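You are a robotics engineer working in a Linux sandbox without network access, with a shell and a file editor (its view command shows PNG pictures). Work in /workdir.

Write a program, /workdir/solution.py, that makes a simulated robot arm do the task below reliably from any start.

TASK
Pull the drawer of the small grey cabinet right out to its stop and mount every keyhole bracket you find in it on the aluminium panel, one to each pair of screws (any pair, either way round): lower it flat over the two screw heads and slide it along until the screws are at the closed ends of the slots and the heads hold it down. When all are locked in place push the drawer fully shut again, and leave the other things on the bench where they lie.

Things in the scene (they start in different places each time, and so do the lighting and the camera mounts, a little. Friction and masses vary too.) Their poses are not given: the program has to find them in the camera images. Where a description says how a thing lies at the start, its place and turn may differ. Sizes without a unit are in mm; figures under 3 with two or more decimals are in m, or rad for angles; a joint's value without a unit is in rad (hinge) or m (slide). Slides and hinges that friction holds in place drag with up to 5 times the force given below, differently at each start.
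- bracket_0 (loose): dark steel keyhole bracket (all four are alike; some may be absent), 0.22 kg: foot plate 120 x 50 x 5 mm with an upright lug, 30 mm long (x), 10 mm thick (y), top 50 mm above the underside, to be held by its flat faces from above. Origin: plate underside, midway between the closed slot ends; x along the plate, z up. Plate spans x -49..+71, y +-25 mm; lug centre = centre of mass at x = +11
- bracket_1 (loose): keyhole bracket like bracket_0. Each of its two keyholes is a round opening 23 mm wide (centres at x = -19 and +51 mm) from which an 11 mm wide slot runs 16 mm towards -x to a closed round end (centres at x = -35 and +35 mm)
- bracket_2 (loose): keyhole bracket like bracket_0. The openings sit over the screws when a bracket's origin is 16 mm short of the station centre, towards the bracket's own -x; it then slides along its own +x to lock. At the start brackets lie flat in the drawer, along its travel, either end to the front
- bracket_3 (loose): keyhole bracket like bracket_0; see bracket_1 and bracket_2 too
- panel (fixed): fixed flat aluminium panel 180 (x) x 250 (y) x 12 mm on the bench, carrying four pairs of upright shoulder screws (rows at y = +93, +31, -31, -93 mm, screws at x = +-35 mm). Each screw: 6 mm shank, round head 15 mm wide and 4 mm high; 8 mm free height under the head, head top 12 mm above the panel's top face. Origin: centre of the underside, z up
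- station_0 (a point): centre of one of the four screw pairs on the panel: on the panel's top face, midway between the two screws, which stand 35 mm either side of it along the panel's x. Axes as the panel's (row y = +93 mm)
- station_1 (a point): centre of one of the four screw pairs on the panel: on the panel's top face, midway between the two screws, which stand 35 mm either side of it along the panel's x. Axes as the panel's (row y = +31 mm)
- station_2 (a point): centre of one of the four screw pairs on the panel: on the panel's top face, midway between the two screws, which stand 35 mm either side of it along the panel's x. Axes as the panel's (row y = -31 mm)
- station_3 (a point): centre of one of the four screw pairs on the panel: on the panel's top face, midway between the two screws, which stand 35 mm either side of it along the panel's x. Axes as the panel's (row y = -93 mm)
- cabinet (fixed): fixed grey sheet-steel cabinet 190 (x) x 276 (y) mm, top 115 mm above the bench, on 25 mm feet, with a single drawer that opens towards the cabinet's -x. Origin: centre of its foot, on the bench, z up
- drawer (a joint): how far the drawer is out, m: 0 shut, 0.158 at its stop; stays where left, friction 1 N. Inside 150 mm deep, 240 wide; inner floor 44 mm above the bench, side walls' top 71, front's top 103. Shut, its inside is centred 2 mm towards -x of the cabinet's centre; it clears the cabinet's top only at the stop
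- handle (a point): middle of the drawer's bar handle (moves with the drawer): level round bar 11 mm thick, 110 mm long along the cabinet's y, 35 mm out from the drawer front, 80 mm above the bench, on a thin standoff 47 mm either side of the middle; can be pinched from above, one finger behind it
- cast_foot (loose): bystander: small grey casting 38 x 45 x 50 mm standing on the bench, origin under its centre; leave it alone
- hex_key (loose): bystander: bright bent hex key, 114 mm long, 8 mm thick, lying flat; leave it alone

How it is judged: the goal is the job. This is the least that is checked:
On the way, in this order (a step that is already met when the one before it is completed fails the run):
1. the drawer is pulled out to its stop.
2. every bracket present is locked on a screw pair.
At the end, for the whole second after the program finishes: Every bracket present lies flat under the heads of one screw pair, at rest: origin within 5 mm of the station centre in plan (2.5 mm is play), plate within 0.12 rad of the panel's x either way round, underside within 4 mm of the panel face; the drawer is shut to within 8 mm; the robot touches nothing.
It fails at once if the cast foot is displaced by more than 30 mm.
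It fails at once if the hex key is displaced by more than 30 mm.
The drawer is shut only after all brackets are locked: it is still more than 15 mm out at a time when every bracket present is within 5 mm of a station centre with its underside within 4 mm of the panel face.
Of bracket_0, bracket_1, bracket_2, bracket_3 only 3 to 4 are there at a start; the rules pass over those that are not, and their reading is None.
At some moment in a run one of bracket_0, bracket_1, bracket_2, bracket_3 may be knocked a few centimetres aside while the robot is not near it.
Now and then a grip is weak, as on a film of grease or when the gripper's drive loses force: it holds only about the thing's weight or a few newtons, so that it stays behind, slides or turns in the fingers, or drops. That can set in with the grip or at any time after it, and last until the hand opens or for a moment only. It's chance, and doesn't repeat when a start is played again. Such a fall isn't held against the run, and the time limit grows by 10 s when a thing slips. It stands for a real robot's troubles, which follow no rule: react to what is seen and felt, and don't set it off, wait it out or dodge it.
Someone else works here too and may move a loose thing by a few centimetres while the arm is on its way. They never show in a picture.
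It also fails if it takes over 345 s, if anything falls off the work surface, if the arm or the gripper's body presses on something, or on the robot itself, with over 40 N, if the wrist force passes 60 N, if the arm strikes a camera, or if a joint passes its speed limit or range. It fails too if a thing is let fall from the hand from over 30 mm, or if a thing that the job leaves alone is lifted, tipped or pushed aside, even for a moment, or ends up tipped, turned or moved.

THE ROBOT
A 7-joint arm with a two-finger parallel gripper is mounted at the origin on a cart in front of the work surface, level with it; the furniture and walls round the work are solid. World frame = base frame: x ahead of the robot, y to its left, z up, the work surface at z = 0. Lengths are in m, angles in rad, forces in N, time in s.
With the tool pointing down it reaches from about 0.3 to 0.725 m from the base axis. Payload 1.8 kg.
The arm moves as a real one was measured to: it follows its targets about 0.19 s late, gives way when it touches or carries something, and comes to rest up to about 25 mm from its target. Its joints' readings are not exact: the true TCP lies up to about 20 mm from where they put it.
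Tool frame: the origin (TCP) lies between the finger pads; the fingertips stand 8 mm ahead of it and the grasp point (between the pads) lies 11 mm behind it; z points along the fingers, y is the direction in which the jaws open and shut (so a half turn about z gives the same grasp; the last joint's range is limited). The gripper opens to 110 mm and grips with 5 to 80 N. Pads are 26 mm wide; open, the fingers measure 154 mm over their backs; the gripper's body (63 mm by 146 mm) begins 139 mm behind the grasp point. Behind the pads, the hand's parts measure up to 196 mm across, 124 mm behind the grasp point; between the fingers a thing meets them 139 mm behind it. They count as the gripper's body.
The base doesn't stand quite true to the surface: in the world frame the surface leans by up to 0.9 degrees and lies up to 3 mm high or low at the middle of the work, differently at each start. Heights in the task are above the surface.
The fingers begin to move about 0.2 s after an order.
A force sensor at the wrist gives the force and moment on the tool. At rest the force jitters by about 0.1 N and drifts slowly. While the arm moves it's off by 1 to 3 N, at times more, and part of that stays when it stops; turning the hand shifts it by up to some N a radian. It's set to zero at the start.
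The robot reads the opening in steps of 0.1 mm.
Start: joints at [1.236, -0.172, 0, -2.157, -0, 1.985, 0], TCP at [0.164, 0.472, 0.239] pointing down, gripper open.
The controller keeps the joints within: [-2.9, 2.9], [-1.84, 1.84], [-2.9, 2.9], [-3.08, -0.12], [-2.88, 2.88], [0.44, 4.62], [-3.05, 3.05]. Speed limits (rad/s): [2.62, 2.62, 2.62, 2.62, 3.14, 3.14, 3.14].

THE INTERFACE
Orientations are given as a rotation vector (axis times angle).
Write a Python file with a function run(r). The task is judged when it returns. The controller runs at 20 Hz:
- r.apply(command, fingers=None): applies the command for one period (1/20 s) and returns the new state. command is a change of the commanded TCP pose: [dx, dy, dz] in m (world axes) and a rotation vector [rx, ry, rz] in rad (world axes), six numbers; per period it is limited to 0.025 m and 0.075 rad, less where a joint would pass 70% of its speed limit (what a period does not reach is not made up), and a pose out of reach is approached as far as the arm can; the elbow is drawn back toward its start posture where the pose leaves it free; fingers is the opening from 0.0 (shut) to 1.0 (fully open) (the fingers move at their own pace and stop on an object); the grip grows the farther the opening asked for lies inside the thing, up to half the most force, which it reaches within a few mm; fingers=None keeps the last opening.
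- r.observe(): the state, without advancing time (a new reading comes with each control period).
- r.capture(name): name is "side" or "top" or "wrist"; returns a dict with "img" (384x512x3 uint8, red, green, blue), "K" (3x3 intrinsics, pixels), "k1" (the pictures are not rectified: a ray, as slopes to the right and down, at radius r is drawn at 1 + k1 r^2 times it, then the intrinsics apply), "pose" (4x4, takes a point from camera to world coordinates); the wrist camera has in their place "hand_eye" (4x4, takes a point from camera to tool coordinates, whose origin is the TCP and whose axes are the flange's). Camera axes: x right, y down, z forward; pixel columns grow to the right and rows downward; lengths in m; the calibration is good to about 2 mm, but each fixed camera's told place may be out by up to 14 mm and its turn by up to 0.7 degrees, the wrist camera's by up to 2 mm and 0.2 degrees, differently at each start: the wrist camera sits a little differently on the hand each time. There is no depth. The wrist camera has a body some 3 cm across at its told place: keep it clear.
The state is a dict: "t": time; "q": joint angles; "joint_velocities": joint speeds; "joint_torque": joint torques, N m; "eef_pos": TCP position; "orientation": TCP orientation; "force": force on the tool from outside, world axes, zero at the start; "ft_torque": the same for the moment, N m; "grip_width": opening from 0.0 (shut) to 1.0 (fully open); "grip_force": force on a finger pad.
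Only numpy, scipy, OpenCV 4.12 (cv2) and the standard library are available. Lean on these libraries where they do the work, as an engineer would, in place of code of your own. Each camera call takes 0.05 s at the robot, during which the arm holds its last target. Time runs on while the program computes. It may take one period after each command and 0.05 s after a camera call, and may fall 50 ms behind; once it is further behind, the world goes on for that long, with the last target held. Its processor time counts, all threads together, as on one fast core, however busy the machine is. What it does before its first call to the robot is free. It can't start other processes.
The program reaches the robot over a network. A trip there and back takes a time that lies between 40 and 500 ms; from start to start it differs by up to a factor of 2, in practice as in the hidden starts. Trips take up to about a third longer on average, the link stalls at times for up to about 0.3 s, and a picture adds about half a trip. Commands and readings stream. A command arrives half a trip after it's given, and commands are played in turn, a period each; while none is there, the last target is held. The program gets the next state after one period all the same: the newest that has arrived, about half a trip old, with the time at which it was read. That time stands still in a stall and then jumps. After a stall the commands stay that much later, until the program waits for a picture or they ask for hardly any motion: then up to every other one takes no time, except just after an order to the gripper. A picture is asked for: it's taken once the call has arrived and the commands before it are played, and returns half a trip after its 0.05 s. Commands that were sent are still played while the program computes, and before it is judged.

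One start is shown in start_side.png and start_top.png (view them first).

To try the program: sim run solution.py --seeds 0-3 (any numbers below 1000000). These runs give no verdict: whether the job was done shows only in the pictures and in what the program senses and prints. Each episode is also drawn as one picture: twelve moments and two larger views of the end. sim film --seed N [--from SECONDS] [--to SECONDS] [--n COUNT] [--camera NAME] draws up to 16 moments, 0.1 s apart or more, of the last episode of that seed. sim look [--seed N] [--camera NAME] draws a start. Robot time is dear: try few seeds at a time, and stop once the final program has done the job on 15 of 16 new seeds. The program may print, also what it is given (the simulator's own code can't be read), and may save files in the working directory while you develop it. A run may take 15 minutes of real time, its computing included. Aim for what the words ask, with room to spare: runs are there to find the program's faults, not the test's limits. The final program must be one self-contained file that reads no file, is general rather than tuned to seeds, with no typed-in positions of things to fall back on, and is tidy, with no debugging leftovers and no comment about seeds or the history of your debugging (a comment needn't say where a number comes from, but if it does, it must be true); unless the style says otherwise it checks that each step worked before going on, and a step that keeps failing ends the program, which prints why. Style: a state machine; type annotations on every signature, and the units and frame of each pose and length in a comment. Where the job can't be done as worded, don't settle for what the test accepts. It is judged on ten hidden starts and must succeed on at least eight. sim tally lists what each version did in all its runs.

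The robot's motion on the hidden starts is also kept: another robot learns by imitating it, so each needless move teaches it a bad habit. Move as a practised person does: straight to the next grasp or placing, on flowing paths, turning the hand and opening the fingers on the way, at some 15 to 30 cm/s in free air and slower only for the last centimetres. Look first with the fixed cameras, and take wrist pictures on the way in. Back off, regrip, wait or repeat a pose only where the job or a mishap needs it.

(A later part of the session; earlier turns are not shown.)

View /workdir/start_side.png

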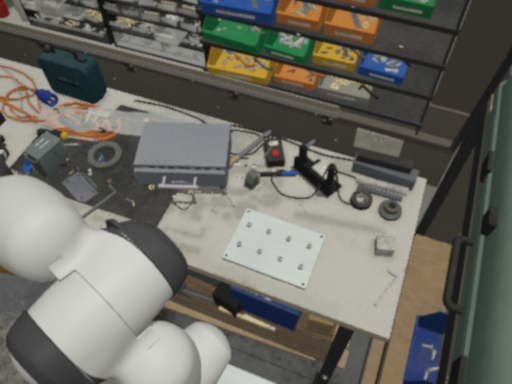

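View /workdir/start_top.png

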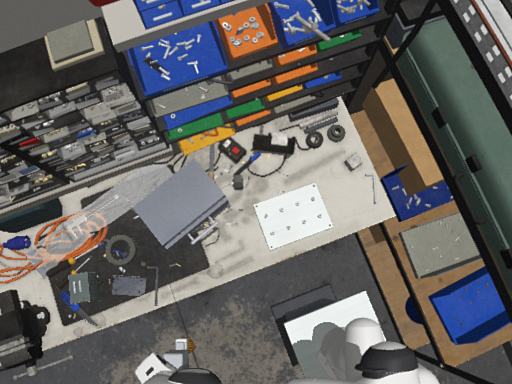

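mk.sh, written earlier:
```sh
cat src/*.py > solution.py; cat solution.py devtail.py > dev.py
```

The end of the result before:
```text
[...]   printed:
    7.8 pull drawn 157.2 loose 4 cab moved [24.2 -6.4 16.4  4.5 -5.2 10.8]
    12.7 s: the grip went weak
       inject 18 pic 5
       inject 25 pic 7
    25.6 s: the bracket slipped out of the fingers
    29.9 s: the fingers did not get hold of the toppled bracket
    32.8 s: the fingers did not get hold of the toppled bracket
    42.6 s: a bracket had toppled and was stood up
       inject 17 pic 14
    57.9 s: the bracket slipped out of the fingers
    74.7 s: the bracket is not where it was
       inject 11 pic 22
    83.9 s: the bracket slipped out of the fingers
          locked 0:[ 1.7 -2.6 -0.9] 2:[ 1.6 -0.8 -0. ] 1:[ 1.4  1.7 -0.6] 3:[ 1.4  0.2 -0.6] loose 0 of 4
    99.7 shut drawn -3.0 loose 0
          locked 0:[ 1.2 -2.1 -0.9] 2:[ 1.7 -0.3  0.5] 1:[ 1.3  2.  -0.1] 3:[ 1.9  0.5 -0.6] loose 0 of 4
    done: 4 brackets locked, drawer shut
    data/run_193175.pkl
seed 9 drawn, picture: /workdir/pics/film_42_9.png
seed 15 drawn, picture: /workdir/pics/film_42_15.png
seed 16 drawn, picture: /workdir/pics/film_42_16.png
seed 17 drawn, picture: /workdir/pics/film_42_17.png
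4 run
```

```bash
cd /workdir && wc -l src/*.py && cat src/00_head.py src/10_arm.py src/20_view.py
```

```bash
cd /workdir && cat src/30_cab.py src/40_things.py
```

```bash
cd /workdir && head -c 29000 src/50_job.py
```

```bash
cd /workdir && tail -c +29001 src/50_job.py; cat mk.sh devtail.py ed.py; sim tally
```

```text
   31 src/00_head.py
  216 src/10_arm.py
  156 src/20_view.py
  100 src/30_cab.py
  308 src/40_things.py
  637 src/50_job.py
 1448 total
"""Open the cabinet's drawer, lock each keyhole bracket from it on the panel, and shut the drawer.

Poses are 4x4 matrices. Lengths are in m unless a comment says mm, angles in rad, forces in N.
"World" is the base frame as the joint readings give it. Those are a little out, so each thing is
measured again with the wrist camera from close by, where their error cancels.
"""
from __future__ import annotations

from collections import Counter, deque
from dataclasses import dataclass
from enum import Enum, auto
from functools import partial
from itertools import permutations, product
from operator import itemgetter
from typing import Any, Callable, Iterator, Sequence

import cv2
import numpy as np
from numpy.linalg import inv, norm
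from scipy.interpolate import make_interp_spline
from scipy.ndimage import convolve1d
from scipy.optimize import least_squares
from scipy.spatial import cKDTree
from scipy.spatial.transform import Rotation

Array = np.ndarray
Vec = Sequence[float] | np.ndarray
Fit = tuple[float, Array]       # how well a picture shows a thing (up to 1), and its pose (world, m)
UP = np.array([0.0, 0.0, 1.0])


# ---------------------------------------------------------------- poses

def pose(position: Vec = (0.0, 0.0, 0.0), rotvec: Vec = (0.0, 0.0, 0.0)) -> Array:
    """4x4 pose from a position (m) and a rotation vector (rad) in the same parent frame."""
    result = np.eye(4)
    result[:3, :3] = cv2.Rodrigues(np.asarray(rotvec, float))[0]
    result[:3, 3] = position
    return result


def rotvec_of(frame: Array) -> Array:
    """Rotation vector (rad, parent frame) of a pose or a rotation matrix."""
    return Rotation.from_matrix(frame[:3, :3]).as_rotvec()


def twist_between(start: Array, end: Array) -> Array:
    """Shift (m) and turn (rad), in the parent frame's axes, that take one pose to another."""
    return np.r_[end[:3, 3] - start[:3, 3], rotvec_of(end[:3, :3] @ start[:3, :3].T)]


def twisted(frame: Array, twist: Array) -> Array:
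    """The pose after a shift (m) and a turn about its origin (rad), in the parent frame's axes."""
    result = pose(frame[:3, 3] + twist[:3], twist[3:])
    result[:3, :3] = result[:3, :3] @ frame[:3, :3]
    return result


def shifted(frame: Array, shift: Vec) -> Array:
    """The pose after a shift (m, parent frame)."""
    return pose(shift) @ frame


def apart(one: Array, other: Array) -> float:
    """Distance in plan (m) between the origins of two poses in the world."""
    return float(norm(one[:2, 3] - other[:2, 3]))


def transform(frame: Array, points: Array) -> Array:
    """Points (m) given in a frame, expressed in that frame's parent."""
    return points @ frame[:3, :3].T + frame[:3, 3]


# ---------------------------------------------------------------- arm

PERIOD = 0.05                                                    # s
FULL_OPENING = 0.110                                             # m
START_JOINTS = np.array([1.236, -0.172, 0, -2.157, 0, 1.985, 0])  # rad
# Modified Denavit-Hartenberg rows: a (m), d (m), sine of the link twist.
LINKS = ((0, 0.333, 0), (0, 0, -1), (0, 0.316, 1), (0.0825, 0, 1),
         (-0.0825, 0.384, -1), (0, 0, 1), (0.088, 0.3403, 1))
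FLANGE_BEHIND_TCP = 0.2333                                       # m, along the tool's z
# The arm acts as springs at the joints and at the flange, with dry friction in the joints.
JOINT_STIFFNESS = np.diag([40.0, 30, 50, 25, 35, 25, 10])        # N m / rad
FLANGE_STIFFNESS = np.diag([400.0, 400, 400, 15, 15, 15])        # N / m and N m / rad
JOINT_FRICTION = np.array([0.75, 0.9, 0.62, 0.74, 0.76, 0.53, 0.32])  # N m, the share made up for
HAND_SAG = 4.2                                                   # N, weight the springs carry
ARM_MASS = 4.5                                                   # kg, as felt at the flange
LEAD = 0.06                                                      # s that the target runs ahead
ELBOW_PULL = 0.036                                               # share of joint 3 undone per period
TRIM_LIMIT = np.array([0.007] * 3 + [0.02] * 3)                  # m and rad, world
CRUISE = 0.27                                                    # m/s
TURN_SPEEDS, JOINT_SPEED = np.array([0.7, 0.7, 1.3]), 1.7        # rad/s: about the world's axes, of a joint
LEVER = np.array([1, 1, 1, 0.1, 0.1, 0.1])                       # makes a twist's rad count as m


def kinematics(joints: Array) -> tuple[Array, Array, Array]:
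    """TCP pose (world, m) and the Jacobians of TCP and flange (world axes) at joint angles (rad)."""
    frame, axes, origins = np.eye(4), [], []
    for (a, d, sa), angle in zip(LINKS, joints):
        ca, c, s = 1 - abs(sa), np.cos(angle), np.sin(angle)
        frame = frame @ np.array([[c, -s, 0, a], [s * ca, c * ca, -sa, -d * sa],
                                  [s * sa, c * sa, ca, d * ca], [0, 0, 0, 1]])
        axes.append(frame[:3, 2])
        origins.append(frame[:3, 3])
    at_tcp, at_flange = (
        np.hstack([np.cross(axes, frame[:3, 3] - back * frame[:3, 2] - origins), axes]).T
        for back in (0.0, FLANGE_BEHIND_TCP))
    return frame, at_tcp, at_flange


@dataclass
class Leg:
    """One straight stretch of a path; it flows into the next."""
    goal: Array                     # TCP pose, world, m
    speed: float = CRUISE           # m/s
    push: Vec = (0.0, 0.0, 0.0)     # N, world: force put on what is held or touched by its end


class Arm:
    """Makes the soft, sticky arm follow a reference pose, and pushes with chosen forces."""

    def __init__(self, robot: Any) -> None:
        self.robot = robot
        self.state: dict[str, Any] = robot.observe()
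        self.joints = START_JOINTS.copy()           # rad, joint angles of the reference
        self.reference = kinematics(self.joints)[0]  # where the TCP should be, world, m
        self.commanded = self.reference             # the controller's target, world, m
        self.history = deque([self.reference] * 11, maxlen=11)
        self.forces = deque([np.zeros(3)] * 4, maxlen=4)  # N, world
        self.drag = np.zeros(7)                     # -1..1, the way each joint is being urged
        self.trim = np.zeros(6)                     # learnt offset of the target, world, m and rad
        self.push = np.zeros(3)                     # N, world, force put on what is held or touched
        self.yielding = np.zeros((6, 6))            # projects a twist on the directions left soft
        self.opening = FULL_OPENING                 # m, asked of the fingers

    @property
    def tcp(self) -> Array:
        """TCP pose as read, world, m."""
        return pose(self.state["eef_pos"], self.state["orientation"])

    @property
    def force(self) -> Array:
        """Smoothed force on the tool, N, world."""
        return np.mean(self.forces, axis=0)

    @property
    def width(self) -> float:
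        """Opening as read, m."""
        return self.state["grip_width"] * FULL_OPENING

    @property
    def speed(self) -> float:
        """Speed of the TCP as read, m/s, with its turning counted in."""
        return float(norm(LEVER * (kinematics(self.state["q"])[1] @ self.state["joint_velocities"])))

    def give_way(self, *directions: Array) -> None:
        """Stop correcting errors along these orthogonal unit vectors (world); none: correct all."""
        self.yielding = np.zeros((6, 6))
        for direction in directions:
            self.yielding[:3, :3] += np.outer(direction, direction)

    def error(self, wanted: Array) -> Array:
        """Twist (world, m and rad) from the TCP to a pose, without the directions left soft."""
        twist = twist_between(self.tcp, wanted)
        return twist - self.yielding @ twist

    def step(self, reference: Array, acceleration: Vec = (0.0, 0.0, 0.0)) -> None:
        """Spend one period heading for a TCP pose (world, m) on a path that accelerates so (world, m/s^2)."""
        at, jacobian, flange = kinematics(self.joints)
        inverse = np.linalg.pinv(jacobian)
        motion = inverse @ twist_between(at, reference)
        motion -= ELBOW_PULL * self.joints[2] * (np.eye(7) - inverse @ jacobian)[:, 2]
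        self.joints = self.joints + motion

        # The reading is late by a varying time: compare it with the nearest recent reference.
        old, new = self.error(self.history[0]), self.error(self.history[-3])
        span = (new - old) * LEVER
        error = old + (new - old) * np.clip(-(old * LEVER) @ span / (span @ span + 1e-12), 0, 1)
        calm = 1 / (1 + span @ span / 0.02 ** 2)
        joint_error = inverse @ error
        joint_error -= np.clip(joint_error, -0.0005, 0.0005)
        self.drag = np.clip(self.drag + np.clip((motion + 0.25 * calm * joint_error) / 0.002, -0.5, 0.5), -1, 1)
        self.trim = np.clip(self.trim + 0.05 * calm * np.clip(error, -TRIM_LIMIT, TRIM_LIMIT), -TRIM_LIMIT, TRIM_LIMIT)

        torque = JOINT_FRICTION * self.drag + jacobian[:3].T @ (self.push + UP * HAND_SAG)
        torque += flange[:3].T @ acceleration * ARM_MASS
        stiffness = JOINT_STIFFNESS + flange.T @ FLANGE_STIFFNESS @ flange
        ahead = LEAD / PERIOD * twist_between(self.reference, reference)
        target = twisted(reference, ahead + self.trim + jacobian @ np.linalg.solve(stiffness, torque))
        command = twist_between(self.commanded, target)
        # Stay inside the controller's limits, as what it cuts off is lost.
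        command /= max(1.0, norm(command[:3]) / 0.022, norm(command[3:]) / 0.072,
                       np.max(abs(inverse @ command)) / (JOINT_SPEED * PERIOD))
        self.commanded = twisted(self.commanded, command)
        self.reference = reference
        self.history.append(reference)
        self.state = self.robot.apply(command, self.opening / FULL_OPENING)
        self.forces.append(self.state["force"])

    def move(self, *legs: Leg, until: Callable[[], bool] | None = None) -> bool:
        """Follow the legs as one path with rounded corners. False if `until` cut it short."""
        start = self.reference
        knots, times = [np.r_[np.zeros(6), self.push]], [0.0]
        for leg in legs:
            knots.append(np.r_[twist_between(start, leg.goal), leg.push])
            change = knots[-1] - knots[-2]
            times.append(times[-1] + max(norm(change[:3]) / leg.speed, norm(change[3:6] / TURN_SPEEDS), 1e-3))
        fastest = np.max(norm(np.diff(knots, axis=0)[:, :3], axis=1) / np.maximum(np.diff(times), 0.2))
        half = round((0.15 + 0.7 * fastest) / PERIOD)       # periods spent on half a change of speed
        ticks = np.arange(1 - half, np.ceil(times[-1] / PERIOD) + half) * PERIOD
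        window = np.hanning(2 * half + 1)
        path = make_interp_spline(times, knots, k=1)(np.clip(ticks, 0, times[-1]))
        path = convolve1d(path, window / window.sum(), axis=0, mode="nearest")
        accelerations = convolve1d(path[:, :3], np.array([1, -2, 1]) / PERIOD ** 2, axis=0, mode="nearest")
        for point, acceleration in zip(path[1:], accelerations[1:]):
            self.push = point[6:]
            self.step(twisted(start, point[:6]), acceleration)
            if until and until():
                return False
        return True

    def hold(self, seconds: float, until: Callable[[], bool]) -> bool:
        """Keep the reference until a condition is met. False if that takes longer than this."""
        for _ in range(round(seconds / PERIOD)):
            if until():
                return True
            self.step(self.reference)
        return until()

    def ease_off(self) -> None:
        """Stop pressing on whatever is held or touched."""
        self.move(Leg(shifted(self.reference, self.tcp[:3, 3] - self.reference[:3, 3])))

    def look(self) -> View:
        """Take a wrist picture as the arm slows, so that picture and reading belong together."""
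        def slow() -> bool:
            return self.speed < 0.03

        self.step(self.reference)
        self.step(self.reference)
        self.hold(1.0, slow)
        shot = self.robot.capture("wrist")
        self.state = self.robot.observe()
        self.history.extend([self.reference] * 6)
        return View(shot, self.tcp @ shot["hand_eye"])


# ---------------------------------------------------------------- pictures

MOUNT_ROW, BODY_ROW = 282, 330  # pixel rows of wrist pictures where the finger mounts and the hand's body begin
EDGE_NOISE = 0.5                # pixels


class View:
    """A picture with its lens and the camera's pose (world, m)."""

    def __init__(self, shot: dict[str, Any], camera: Array) -> None:
        self.image = shot["img"].astype(np.float32)
        self.grey = cv2.cvtColor(self.image, cv2.COLOR_RGB2GRAY)
        self.intrinsics, self.k1, self.camera = shot["K"], shot["k1"], camera
        shade = cv2.GaussianBlur(np.log(self.grey + 8), (0, 0), 1.0)
        dx, dy = cv2.Sobel(shade, -1, 1, 0, scale=1 / 8), cv2.Sobel(shade, -1, 0, 1, scale=1 / 8)
        size = cv2.magnitude(dx, dy) + 0.02
        self.slope = cv2.merge([dx / size, dy / size])      # towards the brighter side, length below 1
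        self.clear = np.ones(self.grey.shape, np.uint8)     # 0 where the view is blocked
        if "hand_eye" in shot:
            fingers = cv2.inRange(cv2.cvtColor(shot["img"], cv2.COLOR_RGB2HSV), (10, 130, 25), (30, 255, 255))
            fingers[:int(self.intrinsics[1, 2])] = 0
            count, labels, stats, _ = cv2.connectedComponentsWithStats(fingers)
            large = (stats[:, cv2.CC_STAT_AREA] > 1500) & (np.arange(count) > 0)
            hand = np.maximum.accumulate(large[labels], axis=0).astype(np.uint8)
            hand[MOUNT_ROW:] = cv2.dilate(hand[MOUNT_ROW:], np.ones((1, 71), np.uint8))
            hand[BODY_ROW:] = 1
            self.clear = cv2.erode(1 - hand, np.ones((7, 7), np.uint8))

    def project(self, points: Array) -> Array:
        """Pixels (column, row) at which points (world, m) are drawn."""
        local = (points - self.camera[:3, 3]) @ self.camera[:3, :3]
        slopes = np.clip(local[..., :2] / np.maximum(local[..., 2:], 1e-3), -1.4, 1.4)
        slopes *= 1 + self.k1 * (slopes[..., :1] ** 2 + slopes[..., 1:] ** 2)
        return slopes * self.intrinsics[0, 0] + self.intrinsics[:2, 2]

    def at_height(self, pixels: Array, height: float | Array) -> Array:
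        """The points (world, m) at a height (m, world) that are drawn at these pixels."""
        slopes = cv2.undistortPoints(pixels[:, None], self.intrinsics, np.array([self.k1, 0, 0, 0]))[:, 0]
        rays = np.c_[slopes, np.ones(len(slopes))] @ self.camera[:3, :3].T
        return self.camera[:3, 3] + rays * (height - self.camera[2, 3]) / rays[:, 2:]

    def sees(self, pixels: Array) -> Array:
        """Which pixels lie inside the picture and are not blocked."""
        grid = pixels.reshape(-1, pixels.shape[-2], 2).astype(np.float32)
        return cv2.remap(self.clear, grid, None, cv2.INTER_NEAREST).reshape(pixels.shape[:-1]) > 0


def sample(image: Array, pixels: Array) -> Array:
    """Interpolated image values at a 2-D grid of pixels (column, row)."""
    return cv2.remap(image, pixels.astype(np.float32), None, cv2.INTER_LINEAR, borderMode=cv2.BORDER_REPLICATE)


# An outline is an array with a row for each edge sample, in the thing's frame. Its columns hold the
# place (m), the normal of the face that the edge bounds, the unit vector out of that face across
# the edge, and +1 / -1 / 0 for a brighter / darker / unknown outside.
PLACE, FACE, OUTWARD, OUTSIDE = slice(0, 3), slice(3, 6), slice(6, 9), 9


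def line(start: Vec, end: Vec, outward: Vec, outside: int, spacing: float = 8.0, face: Vec = UP) -> Array:
    """Outline of a straight edge; ends and spacing in mm, in the thing's frame."""
    count = round(norm(np.subtract(end, start)) / spacing) + 1
    return np.c_[np.linspace(start, end, count) / 1000, np.tile([*face, *outward, outside], (count, 1))]


def arc(centre: Vec, radius: float, degrees: Vec, hole: int) -> Array:
    """Outline of the level rim of a bright (+1) or dark (-1) hole; centre and radius in mm, in the thing's frame."""
    radial = np.c_[np.cos(np.radians(degrees)), np.sin(np.radians(degrees)), np.zeros(len(degrees))]
    return np.c_[(centre + radius * radial) / 1000, 0 * radial + UP, -radial, np.full(len(radial), hole)]


def box(centre: Vec, half_size: Vec, spacing: float) -> Array:
    """Outline of all the faces of a dark box; lengths in mm, in the thing's frame."""
    edges = []
    for face, outward in permutations(np.vstack([np.eye(3), -np.eye(3)]), 2):
        if face @ outward == 0:
            middle, reach = centre + (face + outward) * half_size, np.cross(face, outward) * np.subtract(half_size, 2.5)
            edges.append(line(middle - reach, middle + reach, outward, 1, spacing, face))
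    return np.vstack(edges)


def bore(rim: Array, depth: float) -> Array:
    """Outline of both ends of a through hole, from its upper rim and its depth (m)."""
    lower = rim.copy()
    lower[:, PLACE] -= UP * depth
    lower[:, FACE] = -UP
    rims = np.vstack([rim, lower])
    return np.vstack([rims, np.c_[rims[:, PLACE], rims[:, OUTWARD], rims[:, FACE], rims[:, OUTSIDE]]])


def draw(view: View, outline: Array, frame: Array) -> tuple[Array, Array, Array]:
    """Pixels and outward pixel normals of an outline at a pose (world, m), and how the pixels
    move with a small shift (m) and turn (rad) of the thing in its own frame."""
    points, along = outline[:, PLACE], np.cross(outline[:, FACE], outline[:, OUTWARD])
    moves = [0 * points, along, *(0 * points + axis for axis in np.eye(3)),
             *np.cross(np.eye(3)[:, None], points)]
    pixels = view.project(transform(frame, points + 1e-4 * np.array(moves)))
    rates = (pixels[1:] - pixels[0]) / 1e-4
    normals = rates[0] @ [[0, 1], [-1, 0]]
    normals /= norm(normals, axis=1, keepdims=True) + 1e-9
    return pixels[0], normals, rates[1:]


def agreement(view: View, outline: Array, pixels: Array, normals: Array) -> Array:
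    """How well (-1..1) the picture shows each edge sample, for each row of trial pixels."""
    slope = sample(view.slope, pixels)
    nx, ny = np.moveaxis(normals.astype(np.float32), -1, 0)
    across, along = slope[..., 0] * nx + slope[..., 1] * ny, slope[..., 0] * ny - slope[..., 1] * nx
    outside = outline[:, OUTSIDE].astype(np.float32)
    return np.where(outside == 0, abs(across), across * outside) - abs(along) / 2


def search(view: View, outline: Array, guesses: Sequence[Array], reach: float, step: float) -> tuple[float, Array]:
    """Best score and pose (world, m) with the guesses slid up to `reach` (m) along their x and y."""
    ticks = np.arange(-reach, reach + step / 2, step, dtype=np.float32)
    slides = np.stack(np.meshgrid(ticks, ticks), -1).reshape(-1, 2)
    best = (-1.0, guesses[0])
    for guess in guesses:
        pixels, normals, rates = draw(view, outline, guess)
        seen = view.sees(pixels)
        if seen.sum() < 15:
            continue
        trials = np.tensordot(slides, rates[:2, seen].astype(np.float32), 1) + pixels[seen].astype(np.float32)
        scores = agreement(view, outline[seen], trials, normals[seen]).mean(1)
        if scores.max() > best[0]:
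            best = (float(scores.max()), guess @ pose([*slides[scores.argmax()], 0]))
    return best


def fit(view: View, outline: Array, guess: Array, doubt: Vec, reaches: Vec) -> tuple[float, Array]:
    """Snap an outline to the picture: the share of it that is found, and its pose (world, m).

    `doubt` is how far the guess may be out along and about its own axes (m and rad);
    `reaches` is how far each round looks for edges (pixels)."""
    frame, total, prior = guess, np.zeros(6), np.diag(1 / np.square(doubt))
    found, outside = 0.0, outline[:, OUTSIDE, None]
    for reach in reaches:
        pixels, normals, rates = draw(view, outline, frame)
        seen = view.sees(pixels)
        offsets = np.arange(-reach - 1, reach + 1.1, 0.25)
        profile = sample(view.grey, pixels[:, None] + normals[:, None] * offsets[:, None])
        rise, offsets = profile[:, 8:] - profile[:, :-8], offsets[4:-4]
        rise = cv2.blur(np.where(outside == 0, abs(rise), rise * outside), (3, 1))
        peaks = (rise[:, 1:-1] > rise[:, :-2]) & (rise[:, 1:-1] >= rise[:, 2:])
        peaks &= rise[:, 1:-1] > 1.5 + 0.03 * profile.mean(1, keepdims=True)
        merit = peaks * rise[:, 1:-1] * np.exp(-(offsets[1:-1] / reach) ** 2)
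        usable = seen & peaks.any(1)
        gaps = offsets[1:-1][merit.argmax(1)][usable]
        jacobian = (rates * normals).sum(2).T[usable]
        change = np.zeros(6)
        for scale in np.geomspace(reach, max(0.4, reach / 4), 5):
            weighted = jacobian.T / (1 + ((gaps - jacobian @ change) / scale) ** 2) ** 2 / EDGE_NOISE ** 2
            change = np.linalg.solve(weighted @ jacobian + prior, weighted @ gaps - prior @ total)
        frame, total = frame @ pose(change[:3], change[3:]), total + change
        found = np.sum(abs(gaps - jacobian @ change) < 0.7) / max(seen.sum(), 25)
    return float(found), frame
```

```text


# ---------------------------------------------------------------- first look, with the fixed cameras

BENCH_CORNERS = np.array([[0.3, -0.65], [0.92, 0.65]])      # m, world: the stretch that is searched


def plan_of(view: View, height: float, cell: float) -> Array:
    """Log colours of the level plane at a height (m, world) on a grid of `cell` (m); x runs across."""
    xs, ys = np.meshgrid(*(np.arange(low, high, cell) for low, high in BENCH_CORNERS.T))
    return np.log(sample(view.image, view.project(np.dstack([xs, ys, 0 * xs + height]))) + 10)


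def beside(plan: Array, x: float, y: float, cell: float) -> Array:
    """For each cell of a plan, the value x and y (m, the plan's axes) away from it."""
    return np.roll(plan, (-round(y / cell), -round(x / cell)), (0, 1))


def best_placing(plans: list[Array], cell: float, rate: Callable[[Array, float], Array]) -> tuple[float, list[Array]]:
    """Turn the cameras' plans through half a circle and find the place that `rate` likes best in
    all of them. Gives its score and the pose (world, m) according to each camera."""
    middle = np.array(plans[0].shape[1::-1]) / 2
    slack = round(0.022 / cell)                             # cells that a camera may be out by
    best: tuple[float, list[Array]] = (-np.inf, [])
    for yaw in np.arange(-np.pi / 2, np.pi / 2, 0.05):
        turn = pose(rotvec=UP * yaw)[:2, :2]
        size = (2 * abs(turn.T) @ middle).astype(int)
        warp = np.c_[turn, middle - turn @ size / 2]
        ratings = [rate(cv2.warpAffine(plan, warp, size.tolist(), flags=cv2.INTER_LINEAR | cv2.WARP_INVERSE_MAP), yaw)
                   for plan in plans]
        together = np.mean([cv2.dilate(rating, np.ones((2 * slack + 1,) * 2, np.uint8)) for rating in ratings], 0)
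        _, score, _, place = cv2.minMaxLoc(together)
        if score > best[0]:
            near = cv2.rectangle(np.zeros(together.shape, np.uint8), np.subtract(place, slack), np.add(place, slack), 1, -1)
            places = [BENCH_CORNERS[0] + cell * warp @ [*cv2.minMaxLoc(rating, near)[3], 1] for rating in ratings]
            best = (score, [pose([*xy, 0], UP * yaw) for xy in places])
    return best


def spot_cabinet(views: list[View]) -> tuple[float, list[Array]]:
    """Find the cabinet's top, a plain rectangle with sharp edges; result as from `best_placing`."""
    cell, plans = 0.005, []                                 # m
    for view in views:
        plan = plan_of(view, 0.115, cell)
        dx, dy = cv2.Sobel(plan, -1, 1, 0, scale=1 / 8), cv2.Sobel(plan, -1, 0, 1, scale=1 / 8)
        xx, yy, xy = (dx * dx).sum(2), (dy * dy).sum(2), (dx * dy).sum(2)
        plans.append(np.dstack([xx - yy, 2 * xy, xx + yy]) / (xx + yy + 0.001)[..., None])

    def rate(plan: Array, yaw: float) -> Array:
        facing = plan[..., 0] * float(np.cos(2 * yaw)) + plan[..., 1] * float(np.sin(2 * yaw))
        ends, sides = cv2.blur(facing, (1, 55)), -cv2.blur(facing, (35, 1))
        edges = sum(beside(ends, x, 0, cell) + beside(sides, 0.005, y, cell) for x, y in ((-0.085, -0.138), (0.095, 0.137)))
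        return edges / 4 - 2 * cv2.blur(plan[..., 2], (29, 49))

    return best_placing(plans, cell, rate)


def spot_panel(views: list[View]) -> tuple[float, list[Array]]:
    """Find the panel, eight spots on a plain ground; result as from `best_placing`."""
    cell, plans = 0.00388, []                               # m; the screws lie whole cells apart
    for view in views:
        plan = np.round(45 * plan_of(view, 0.018, cell).mean(2)).astype(np.uint8)
        spots = cv2.GaussianBlur(cv2.absdiff(plan, cv2.medianBlur(plan, 9)).astype(np.float32), (0, 0), 1.2)
        plans.append(spots / (spots + 2.2))

    def rate(plan: Array, _: float) -> Array:
        pairs = np.minimum(beside(plan, 0.035, 0, cell), beside(plan, -0.035, 0, cell))
        return sum(beside(pairs, 0, y, cell) for y in STATION_ROWS) / 4 - 1.5 * cv2.blur(plan, (41, 59))

    return best_placing(plans, cell, rate)


# ---------------------------------------------------------------- cabinet
# In the cabinet's frame with the drawer shut; outlines in mm, the rest in m.

TRAVEL = 0.158
HANDLE = np.array([-0.136, 0.0, 0.080])
OPEN_FLOOR = np.array([-0.002 - TRAVEL, 0.0, 0.044])        # middle of the drawer's floor at its stop
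DRAWER_HALF_SIZE = (0.085, 0.125)
TOP_OUTLINE = np.vstack([
    line((-85, -132, 115), (-85, 132, 115), (-1, 0, 0), -1),
    line((95, -132, 115), (95, 132, 115), (1, 0, 0), 0, 12),
    *(line((-80, s * 138, 115), (90, s * 138, 115), (0, s, 0), 0) for s in (-1, 1))])
FRONT_OUTLINE = np.vstack([
    line((-101, -130, 103), (-101, 130, 103), (-1, 0, 0), 0),
    *(line((-97, s * 135, 103), (-91, s * 135, 103), (0, s, 0), 0, 2) for s in (-1, 1)),
    *(line((-136 + s * 5.5, -40, 80), (-136 + s * 5.5, 40, 80), (s, 0, 0), 0, 5) for s in (-1, 1)),
    *(line((-126, y + s * 4, 80), (-108, y + s * 4, 80), (0, s, 0), 0, 5) for s in (-1, 1) for y in (-47, 47))])
SHUT_OUTLINE = np.vstack([TOP_OUTLINE, FRONT_OUTLINE])
OPEN_OUTLINE = TOP_OUTLINE * (np.arange(10) != OUTSIDE)     # the open drawer may look brighter or darker


def locate_cabinet(view: View, outline: Array, guess: Array, reach: float) -> Array | None:
    """Cabinet pose (world, m) from a wrist picture, given a guess within `reach` (m) of it."""
    spread = (-1, 0, 1) if reach > 0.02 else (0,)
    guesses = [guess @ pose(UP * 0.012 * rise, UP * 0.04 * yaw) for rise in spread for yaw in spread]
    rough = search(view, outline, guesses, reach, 0.003)[1]
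    found, cabinet = fit(view, outline, rough, (0.01, 0.01, reach / 5, 0.012, 0.012, 0.05), (5, 3, 2, 1.5))
    return cabinet if found > 0.45 else None


# ---------------------------------------------------------------- panel
# Lengths in m, in the panel's frame.

PANEL_TOP, HEAD_HEIGHT = 0.012, 0.012
STATION_ROWS = (-0.093, -0.031, 0.031, 0.093)
# The dark dots on the panel: the screws' sockets and the holes in its corners.
PANEL_DOTS = np.array([[x, y, PANEL_TOP + HEAD_HEIGHT] for x in (-0.035, 0.035) for y in STATION_ROWS]
                      + [[x, y, PANEL_TOP] for x in (-0.080, 0.080) for y in (-0.115, 0.115)])
CORNER_HOLES = np.vstack([arc(1000 * dot, 4.5, range(0, 360, 30), -1) for dot in PANEL_DOTS[8:]])


def trim_panel(view: View, guess: Array) -> Array:
    """Panel pose (world, m) that matches a fixed camera's picture closely, from a rough one."""
    guesses = [guess @ pose(rotvec=UP * yaw) for yaw in np.linspace(-0.06, 0.06, 7)]
    rough = search(view, CORNER_HOLES, guesses, 0.009, 0.0015)[1]
    return fit(view, CORNER_HOLES, rough, (0.005, 0.005, 0.015, 0.01, 0.01, 0.05), (1.5, 1, 1))[1]


def dark_dots(view: View) -> Array:
    """Centres (pixels) of the small dark spots in a picture."""
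    shade = np.log(view.grey + 5)
    depth = cv2.GaussianBlur(shade, (0, 0), 3.0) - cv2.GaussianBlur(shade, (0, 0), 1.5)
    peaks = (depth == cv2.dilate(depth, np.ones((9, 9)))) & (depth > 0.09) & (view.clear > 0)
    row, column = np.add(np.nonzero(peaks[1:-1, 1:-1]), 1)
    before = np.c_[depth[row, column - 1], depth[row - 1, column]]
    after = np.c_[depth[row, column + 1], depth[row + 1, column]]
    return np.c_[column, row] + 0.5 * (before - after) / (before + after - 2 * depth[row, column, None] - 1e-9)


def locate_panel(view: View, guess: Array, reach: float) -> Array | None:
    """Panel pose (world, m) from a wrist picture, given a guess within `reach` (m) of it."""
    dots = dark_dots(view)
    if len(dots) < 4:
        return None
    tree = cKDTree(dots)
    nearness = np.zeros(view.grey.shape, np.float32)
    nearness[tuple(np.round(dots[:, ::-1]).astype(int).T)] = 1
    nearness = cv2.GaussianBlur(nearness, (0, 0), 2.5)
    ticks = np.arange(-reach, reach + 0.001, 0.003)
    slides = np.stack(np.meshgrid(ticks, ticks, np.linspace(-0.5, 0.5, 5) * reach), -1).reshape(-1, 1, 3)
    best = (-1.0, guess)
    for yaw in np.linspace(-1.6, 1.6, 5) * reach:
        turned = guess @ pose(rotvec=UP * yaw)
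        scores = sample(nearness, view.project(transform(turned, PANEL_DOTS) + slides)).sum(1)
        if scores.max() > best[0]:
            best = (scores.max(), shifted(turned, slides[scores.argmax(), 0]))
    frame, change = best[1], np.zeros(6)

    def drawn(trial: Array) -> Array:
        return view.project(transform(frame @ pose(trial[:3], trial[3:]), PANEL_DOTS))

    def misfit(trial: Array, pixels: Array, used: Array) -> Array:
        return np.r_[(drawn(trial) - pixels)[used].ravel(), trial[3:5] * 10]

    for limit in (5.0, 2.5, 1.0):
        gaps, nearest = tree.query(drawn(change))
        if np.sum(gaps < limit) < 5:
            return None
        change = least_squares(misfit, change, args=(dots[nearest], gaps < limit), loss="soft_l1",
                               f_scale=0.4, x_scale="jac", max_nfev=10).x
    return frame @ pose(change[:3], change[3:])


# ---------------------------------------------------------------- brackets
# A bracket's frame here has the task's axes, with the origin under the middle of the lug.

HALF_TURN = pose(rotvec=UP * np.pi)
OPENINGS = (40, -30)                                        # mm along x
PLATE, LUG = ((0, 0, 2.5), (59.85, 24.85, 2.5)), ((0, 0, 27.4), (14.7, 4.7, 22.4))  # mm: centre, half size as it looks
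OPENING_RIMS = np.vstack([arc((x, 0, 5), 11.5, range(-140, 141, 20), 1) for x in OPENINGS])
SLOT_RIMS = np.vstack([arc((x - 16, 0, 5), 5.5, range(90, 271, 30), 1) for x in OPENINGS])
MOUNTED_SHAPE = np.vstack([box(*PLATE, 7), bore(OPENING_RIMS, 0.005)])          # screws hide the slots
UPRIGHT_SHAPE = np.vstack([MOUNTED_SHAPE, bore(SLOT_RIMS, 0.005)])
CROWDED_SHAPE = UPRIGHT_SHAPE[abs(UPRIGHT_SHAPE[:, 1]) < 0.024]                 # neighbours hide the long edges
WHOLE_SHAPE = np.vstack([UPRIGHT_SHAPE, box(*LUG, 4)])
CROSSWISE_SHAPE = WHOLE_SHAPE[abs(WHOLE_SHAPE[:, FACE] + WHOLE_SHAPE[:, OUTWARD])[:, 0] > 0.5]
ROUGH_SHAPE = np.vstack([box(*PLATE, 16), box((0, 0, 38), (15, 5, 12), 7)])
TOP_FACE = UPRIGHT_SHAPE[UPRIGHT_SHAPE[:, FACE] @ UP > 0.5][::2]
CORNERS = np.array([np.add(centre, np.multiply(half, signs)) / 1000             # m
                    for centre, half in (PLATE, LUG) for signs in product((-1, 1), repeat=3)])
CLEAR, CONVINCING, PLAUSIBLE = 0.60, 0.37, 0.22             # least scores: beyond doubt, if new, if expected
# How far a guess may be out along and about the bracket's axes, m and rad.
LYING_FLAT, LYING_ANYHOW = (0.005, 0.005, 0.003, 0.006, 0.006, 0.1), (0.012, 0.012, 0.012, 0.15, 0.15, 0.15)
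# Trial poses (m): turns about an opening's centre, tilts about the same point, slips in the fingers,
# and ways of lying on one side with an end of a long edge at the origin and that edge along +x.
ABOUT_AN_OPENING = np.array([pose(rotvec=UP * yaw) @ pose((-x / 1000, 0, -0.005))
                             for x in OPENINGS for yaw in np.radians(range(0, 360, 4))])
TILTS = np.array([np.eye(4)] + [pose(rotvec=(tilt * np.cos(way), tilt * np.sin(way), 0))
                                for tilt, count in ((0.3, 6), (0.55, 12))
                                for way in np.arange(count) * 2 * np.pi / count])
SLIPS = np.array([pose((0, 0, 0.034), (0, swing, 0)) @ pose((along, 0, -0.034 - down))
                  for swing in np.linspace(-0.6, 0.6, 11) for along in np.linspace(-0.01, 0.01, 11)
                  for down in np.linspace(-0.005, 0.03, 8)])
ON_ITS_SIDE = np.array([pose((0.059, y, 0), (side * roll, 0, 0)) @ pose((0, edge, -0.0025))
                        for side in (-1, 1) for roll in (1.1, 1.4, 1.7, 2.0, 2.3)
                        for edge in (-0.025, 0.025) for y in (-0.002, 0.002)])


def silhouette(view: View, shape: Array, bracket: Array) -> Array:
    """The part of a shape's outline that shows against the background with the bracket at a pose (world, m)."""
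    sight = transform(inv(bracket), view.camera[:3, 3]) - shape[:, PLACE] + 1e-12
    shown = ((sight * shape[:, FACE]).sum(1) > 0) & ((sight * shape[:, OUTWARD]).sum(1) < 0)
    on_lug = np.all(abs(shape[:, :2]) < (0.016, 0.006), axis=1)
    for (centre, half), others in ((PLATE, on_lug), (LUG, ~on_lug)):
        bounds = (centre + np.outer((-1, 1), np.add(half, 1))) / 1000
        crossings = (bounds[:, None] - shape[:, PLACE]) / sight
        shown &= ~others | (crossings.min(0).max(1) > crossings.max(0).min(1))
    # Seen at a slant, a part of each hole's rim is hidden by the hole's far wall.
    slant = 0.005 * sight[:, :2] / sight[:, 2:]             # m that the line of sight moves across the plate
    chord = 0.023 * abs((slant * (shape[:, FACE] + shape[:, OUTWARD])[:, :2]).sum(1))
    on_rim = np.all(abs(shape[:, :2]) < (0.055, 0.02), axis=1) & ~on_lug
    return shape[shown & ~(on_rim & (chord < (slant ** 2).sum(1)))]


def match(view: View, outline: Array, frames: Array, solid: bool = False) -> Array:
    """How well (-1..1) the picture shows an outline at each of a stack of poses (world, m).
    Of a `solid` shape only the edges on the contour count."""
    turns = frames[:, :3, :3].transpose(0, 2, 1)
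    points = outline[:, PLACE] @ turns + frames[:, None, :3, 3]
    along = np.cross(outline[:, FACE], outline[:, OUTWARD]) @ turns
    pixels = view.project(points)
    normals = (view.project(points + 1e-4 * along) - pixels) @ [[0.0, 1.0], [-1.0, 0.0]]
    normals /= np.hypot(normals[..., :1], normals[..., 1:]) + 1e-9
    counted = np.ones(points.shape[:2], bool)
    if solid:
        face, outward = (np.einsum("fnk,fnk->fn", view.camera[:3, 3] - points, outline[:, part] @ turns)
                         for part in (FACE, OUTWARD))
        counted = (face > 0) & (outward < 0)
    seen = view.sees(pixels) & counted
    total = (agreement(view, outline, pixels, normals) * seen).sum(1)
    return total / np.maximum(seen.sum(1), (0.7 if solid else 0.4) * counted.sum(1))


def fit_bracket(view: View, shape: Array, guesses: Sequence[Array], doubt: Vec) -> Fit:
    """The best fit from any of the guessed poses (world, m); `doubt` as in `fit`."""
    fits = []
    for guess in guesses:
        distant = norm(guess[:3, 3] - view.camera[:3, 3]) > 0.7
        found, bracket = fit(view, silhouette(view, shape, guess), guess, doubt, (1.5, 1, 1) if distant else (4, 2.5, 1.5))
        fits.append((found * float(match(view, silhouette(view, shape, bracket), bracket[None])[0]), bracket))
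    return max(fits, key=itemgetter(0))


def plate_image(view: View, bracket: Array) -> Array:
    """The polygon (pixels) in which the plate of a bracket at a pose (world, m) is drawn."""
    return cv2.convexHull(view.project(transform(bracket, CORNERS[:8])).astype(np.float32))


def covers(view: View, brackets: Sequence[Array], pixel: Array) -> bool:
    """Whether a pixel is on the plate of a bracket at any of these poses (world, m)."""
    return any(cv2.pointPolygonTest(plate_image(view, bracket), pixel.tolist(), True) > -2.5 for bracket in brackets)


def blank_out(view: View, brackets: Sequence[Array]) -> None:
    """Mark the plates of brackets at these poses (world, m) as blocked: no other shows against them."""
    for bracket in brackets:
        cv2.fillConvexPoly(view.clear, np.round(plate_image(view, bracket)).astype(np.int32), 0)


def distinct(view: View, fits: list[Fit], known: Sequence[Array] = (), least: float = CONVINCING) -> list[Array]:
    """Poses (world, m) of the good fits, best first, each bracket once and none of the `known` ones."""
    kept = list(known)
    for score, bracket in sorted(fits, key=itemgetter(0), reverse=True):
        plate = plate_image(view, bracket)
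        shared = sum(cv2.intersectConvexConvex(plate, plate_image(view, other))[0] for other in kept)
        if score > least and shared < 0.3 * cv2.contourArea(plate):
            kept.append(bracket)
    return kept[len(known):]


def on_its_side(bracket: Array) -> bool:
    """Whether a long edge of the plate points up more than the lug does, at a pose (world, m)."""
    return bool(abs(bracket[2, 1]) > bracket[2, 2])


def room_beside(points: Array) -> Array:
    """How far (m) points (m, bracket frame) are from the plate's metal, in its plane."""
    x, y = 1000 * points[..., 0], 1000 * points[..., 1]     # mm
    gaps = [np.hypot(np.maximum(abs(x) - 60, 0), np.maximum(abs(y) - 25, 0))]
    for centre in OPENINGS:
        gaps += [11.5 - np.hypot(x - centre, y), 5.5 - np.hypot(x - np.clip(x, centre - 16, centre), y)]
    return np.max(gaps, axis=0) / 1000


def round_openings(view: View, plane: Array, half_size: Vec) -> Array:
    """Centres (world, m) of what look like keyhole openings, best first, on a rectangle that
    reaches `half_size` (m) either side of a frame's origin in its xy plane."""
    cell = 0.0015                                           # m
    xs, ys = np.meshgrid(*(np.arange(-half, half, cell) for half in half_size))
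    points = transform(plane, np.dstack([xs, ys, 0 * xs + 0.004]))
    pixels = view.project(points)
    plan = np.log(sample(view.grey, pixels) + 8)
    dx, dy = cv2.Sobel(plan, -1, 1, 0, scale=1 / 8), cv2.Sobel(plan, -1, 0, 1, scale=1 / 8)
    weight = view.sees(pixels) / (cv2.magnitude(dx, dy) + 0.03)
    u, v = np.meshgrid(*[np.arange(-10, 11) * cell] * 2)
    ring = np.exp(-((np.hypot(u, v) - 0.011) / 0.0015) ** 2)
    ring /= -0.011 * ring.sum()
    roundness = cv2.filter2D(dx * weight, -1, ring * u) + cv2.filter2D(dy * weight, -1, ring * v)
    peaks = (roundness == cv2.dilate(roundness, np.ones((13, 13)))) & (roundness > 0.3)
    return points[peaks][np.argsort(-roundness[peaks])[:14]]


def flat_brackets(view: View, plane: Array, half_size: Vec) -> list[Fit]:
    """Fits of the brackets that lie flat inside a rectangle as in `round_openings`."""
    fits = []
    for centre in round_openings(view, plane, half_size):
        frames = shifted(plane, centre - plane[:3, 3]) @ ABOUT_AN_OPENING
        reach = abs((inv(plane) @ frames)[:, :2] @ np.c_[CORNERS, np.ones(len(CORNERS))].T).max(2)  # m, plane axes
        scores = match(view, TOP_FACE, frames) * np.all(reach < np.add(half_size, 0.012), axis=1)
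        if scores.max() > 0.2:
            guess = shifted(frames[scores.argmax()], UP * 0.001)
            score, bracket = fit_bracket(view, UPRIGHT_SHAPE, (guess, guess @ HALF_TURN), LYING_FLAT)
            if score < CLEAR:
                score = max(score, 0.9 * fit_bracket(view, CROWDED_SHAPE, [bracket], LYING_FLAT)[0])
            fits.append((score, bracket))
    return fits


def tilted_guesses(view: View, plane: Array, half_size: Vec, known: list[Array]) -> Iterator[Array]:
    """For each opening over a rectangle as in `round_openings` that is not of a `known` bracket,
    the likeliest poses (world, m) of a roughly upright one."""
    eye = view.camera[:3, 3]
    centres = [centre for centre in round_openings(view, plane, half_size)
               if not covers(view, known, view.project(centre))]
    for centre in centres[:4]:
        ray = (centre - eye) / (centre - eye)[2]
        places = np.array([pose(centre + rise * ray) for rise in (-0.01, 0.03)])
        frames = (places[:, None, None] @ TILTS[:, None] @ ABOUT_AN_OPENING[::2]).reshape(-1, 4, 4)
        scores = match(view, TOP_FACE, frames)
        if scores.max() > 0.35:
            yield frames[np.argsort(-scores)[:8]]


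def toppled_guesses(view: View, plane: Array, half_size: Vec, known: list[Array]) -> Iterator[Array]:
    """As `tilted_guesses`, for each straight edge that may be a long edge of a bracket on its side."""
    shade = np.clip(70 * np.log(view.grey / 8 + 1), 0, 255).astype(np.uint8)
    groups = []
    for ends in cv2.createLineSegmentDetector().detect(shade)[0].reshape(-1, 2, 2):
        local = transform(inv(plane), view.at_height(ends, plane[2, 3] + 0.02))
        if (not 0.04 < norm(local[1] - local[0]) < 0.15 or np.any(abs(local[:, :2].mean(0)) > half_size)
                or not view.sees(ends.mean(0)[None])[0] or covers(view, known, ends.mean(0))):
            continue
        anchors = []
        for rise, slope, order in product((-0.015, 0.01, 0.035, 0.06), (-0.25, 0, 0.25), (1, -1)):
            heights = plane[2, 3] + rise + slope * norm(local[1] - local[0]) * np.array([[-0.5], [0.5]])
            start, end = view.at_height(ends, heights)[::order]
            x, y, z = (end - start) / norm(end - start)
            anchors.append(pose(start, UP * np.arctan2(y, x)) @ pose(rotvec=(0, -np.arcsin(z), 0)))
        frames = (np.array(anchors)[:, None] @ ON_ITS_SIDE).reshape(-1, 4, 4)
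        scores = match(view, ROUGH_SHAPE, frames, solid=True)
        groups.append((scores.max(), frames[np.argsort(-scores)[:5]]))
    for score, frames in sorted(groups, key=itemgetter(0), reverse=True)[:4]:
        if score > 0.35:
            yield np.concatenate([frames, frames @ HALF_TURN])


def nearby(view: View, shape: Array, bracket: Array) -> Array:
    """Rough pose (world, m) of a bracket that is within a few cm of the given one."""
    middle = pose(bracket[:3, 3])
    outline = silhouette(view, shape, bracket)
    for part in (PLACE, FACE, OUTWARD):
        outline[:, part] = outline[:, part] @ bracket[:3, :3].T
    guesses = [middle @ pose(rotvec=UP * yaw) for yaw in (-0.1, 0, 0.1)]
    return search(view, outline, guesses, 0.028, 0.002)[1] @ inv(middle) @ bracket


def polish(view: View, guesses: Sequence[Array]) -> Fit:
    """The best fit from rough poses (world, m), shaken in tilt and distance for as long as that helps."""
    best = fit_bracket(view, WHOLE_SHAPE, guesses, LYING_ANYHOW)
    while best[0] > 0.15:
        score, bracket = best
        sight = bracket[:3, 3] - view.camera[:3, 3]
        trials = (bracket @ HALF_TURN, *(bracket @ TILTS[:7]), *(shifted(bracket, sight * k) for k in (-0.04, 0.04)))
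        best = max(best, fit_bracket(view, WHOLE_SHAPE, trials, LYING_ANYHOW), key=itemgetter(0))
        if best[0] < score + 0.02:
            break
    return best


def refit_stray(view: View, guesses: Sequence[Array], level: Array) -> Fit:
    """The best fit in any attitude from rough poses (world, m). The bracket is taken to be parallel
    to the frame `level` unless a tilt explains the picture clearly better."""
    tilted = polish(view, guesses)
    # A contour fits nearly as well with near and far swapped. Favour a pose that is stable.
    sight = tilted[1][:3, 3] - view.camera[:3, 3]
    mirrored = tilted[1].copy()
    mirrored[:3, :3] = (np.eye(3) - 2 * np.outer(sight, sight) / (sight @ sight)) @ mirrored[:3, :3] * (1, -1, 1)
    rivals = (tilted, polish(view, [mirrored]))
    tilted = rivals[np.argmax([score * (1 if bracket[2, 2] > 0.65 or -0.7 < bracket[2, 2] < 0.1 else 0.7)
                               for score, bracket in rivals])]
    if tilted[1][2, 2] < 0.9:                               # any dark bar has long edges: the others must show too
        crosswise = silhouette(view, CROSSWISE_SHAPE, tilted[1])
        pixels, normals, _ = draw(view, crosswise, tilted[1])
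        shown = np.mean(agreement(view, crosswise, pixels[None], normals) * view.sees(pixels))
        return min(tilted[0], 1.8 * float(shown)), tilted[1]
    levelled = twisted(tilted[1], np.r_[np.zeros(3), np.cross(tilted[1][:3, 2], level[:3, 2])])
    flat = fit_bracket(view, WHOLE_SHAPE, [levelled], (0.01, 0.01, 0.015, 0.006, 0.006, 0.15))
    return tilted if tilted[0] > flat[0] + 0.04 else flat


def held_bracket(view: View, expected: Array) -> Fit:
    """Fit of the bracket in the fingers, where it may have slid or swung from its expected pose (world, m)."""
    firm = fit_bracket(view, UPRIGHT_SHAPE, [expected], (0.003, 0.002, 0.001, 0.004, 0.006, 0.01))
    frames = expected @ SLIPS
    likeliest = frames[np.argsort(-match(view, TOP_FACE, frames))[:3]]
    slipped = fit_bracket(view, UPRIGHT_SHAPE, likeliest, (0.004, 0.002, 0.005, 0.004, 0.1, 0.01))
    return slipped if slipped[0] > firm[0] + 0.12 else firm
```

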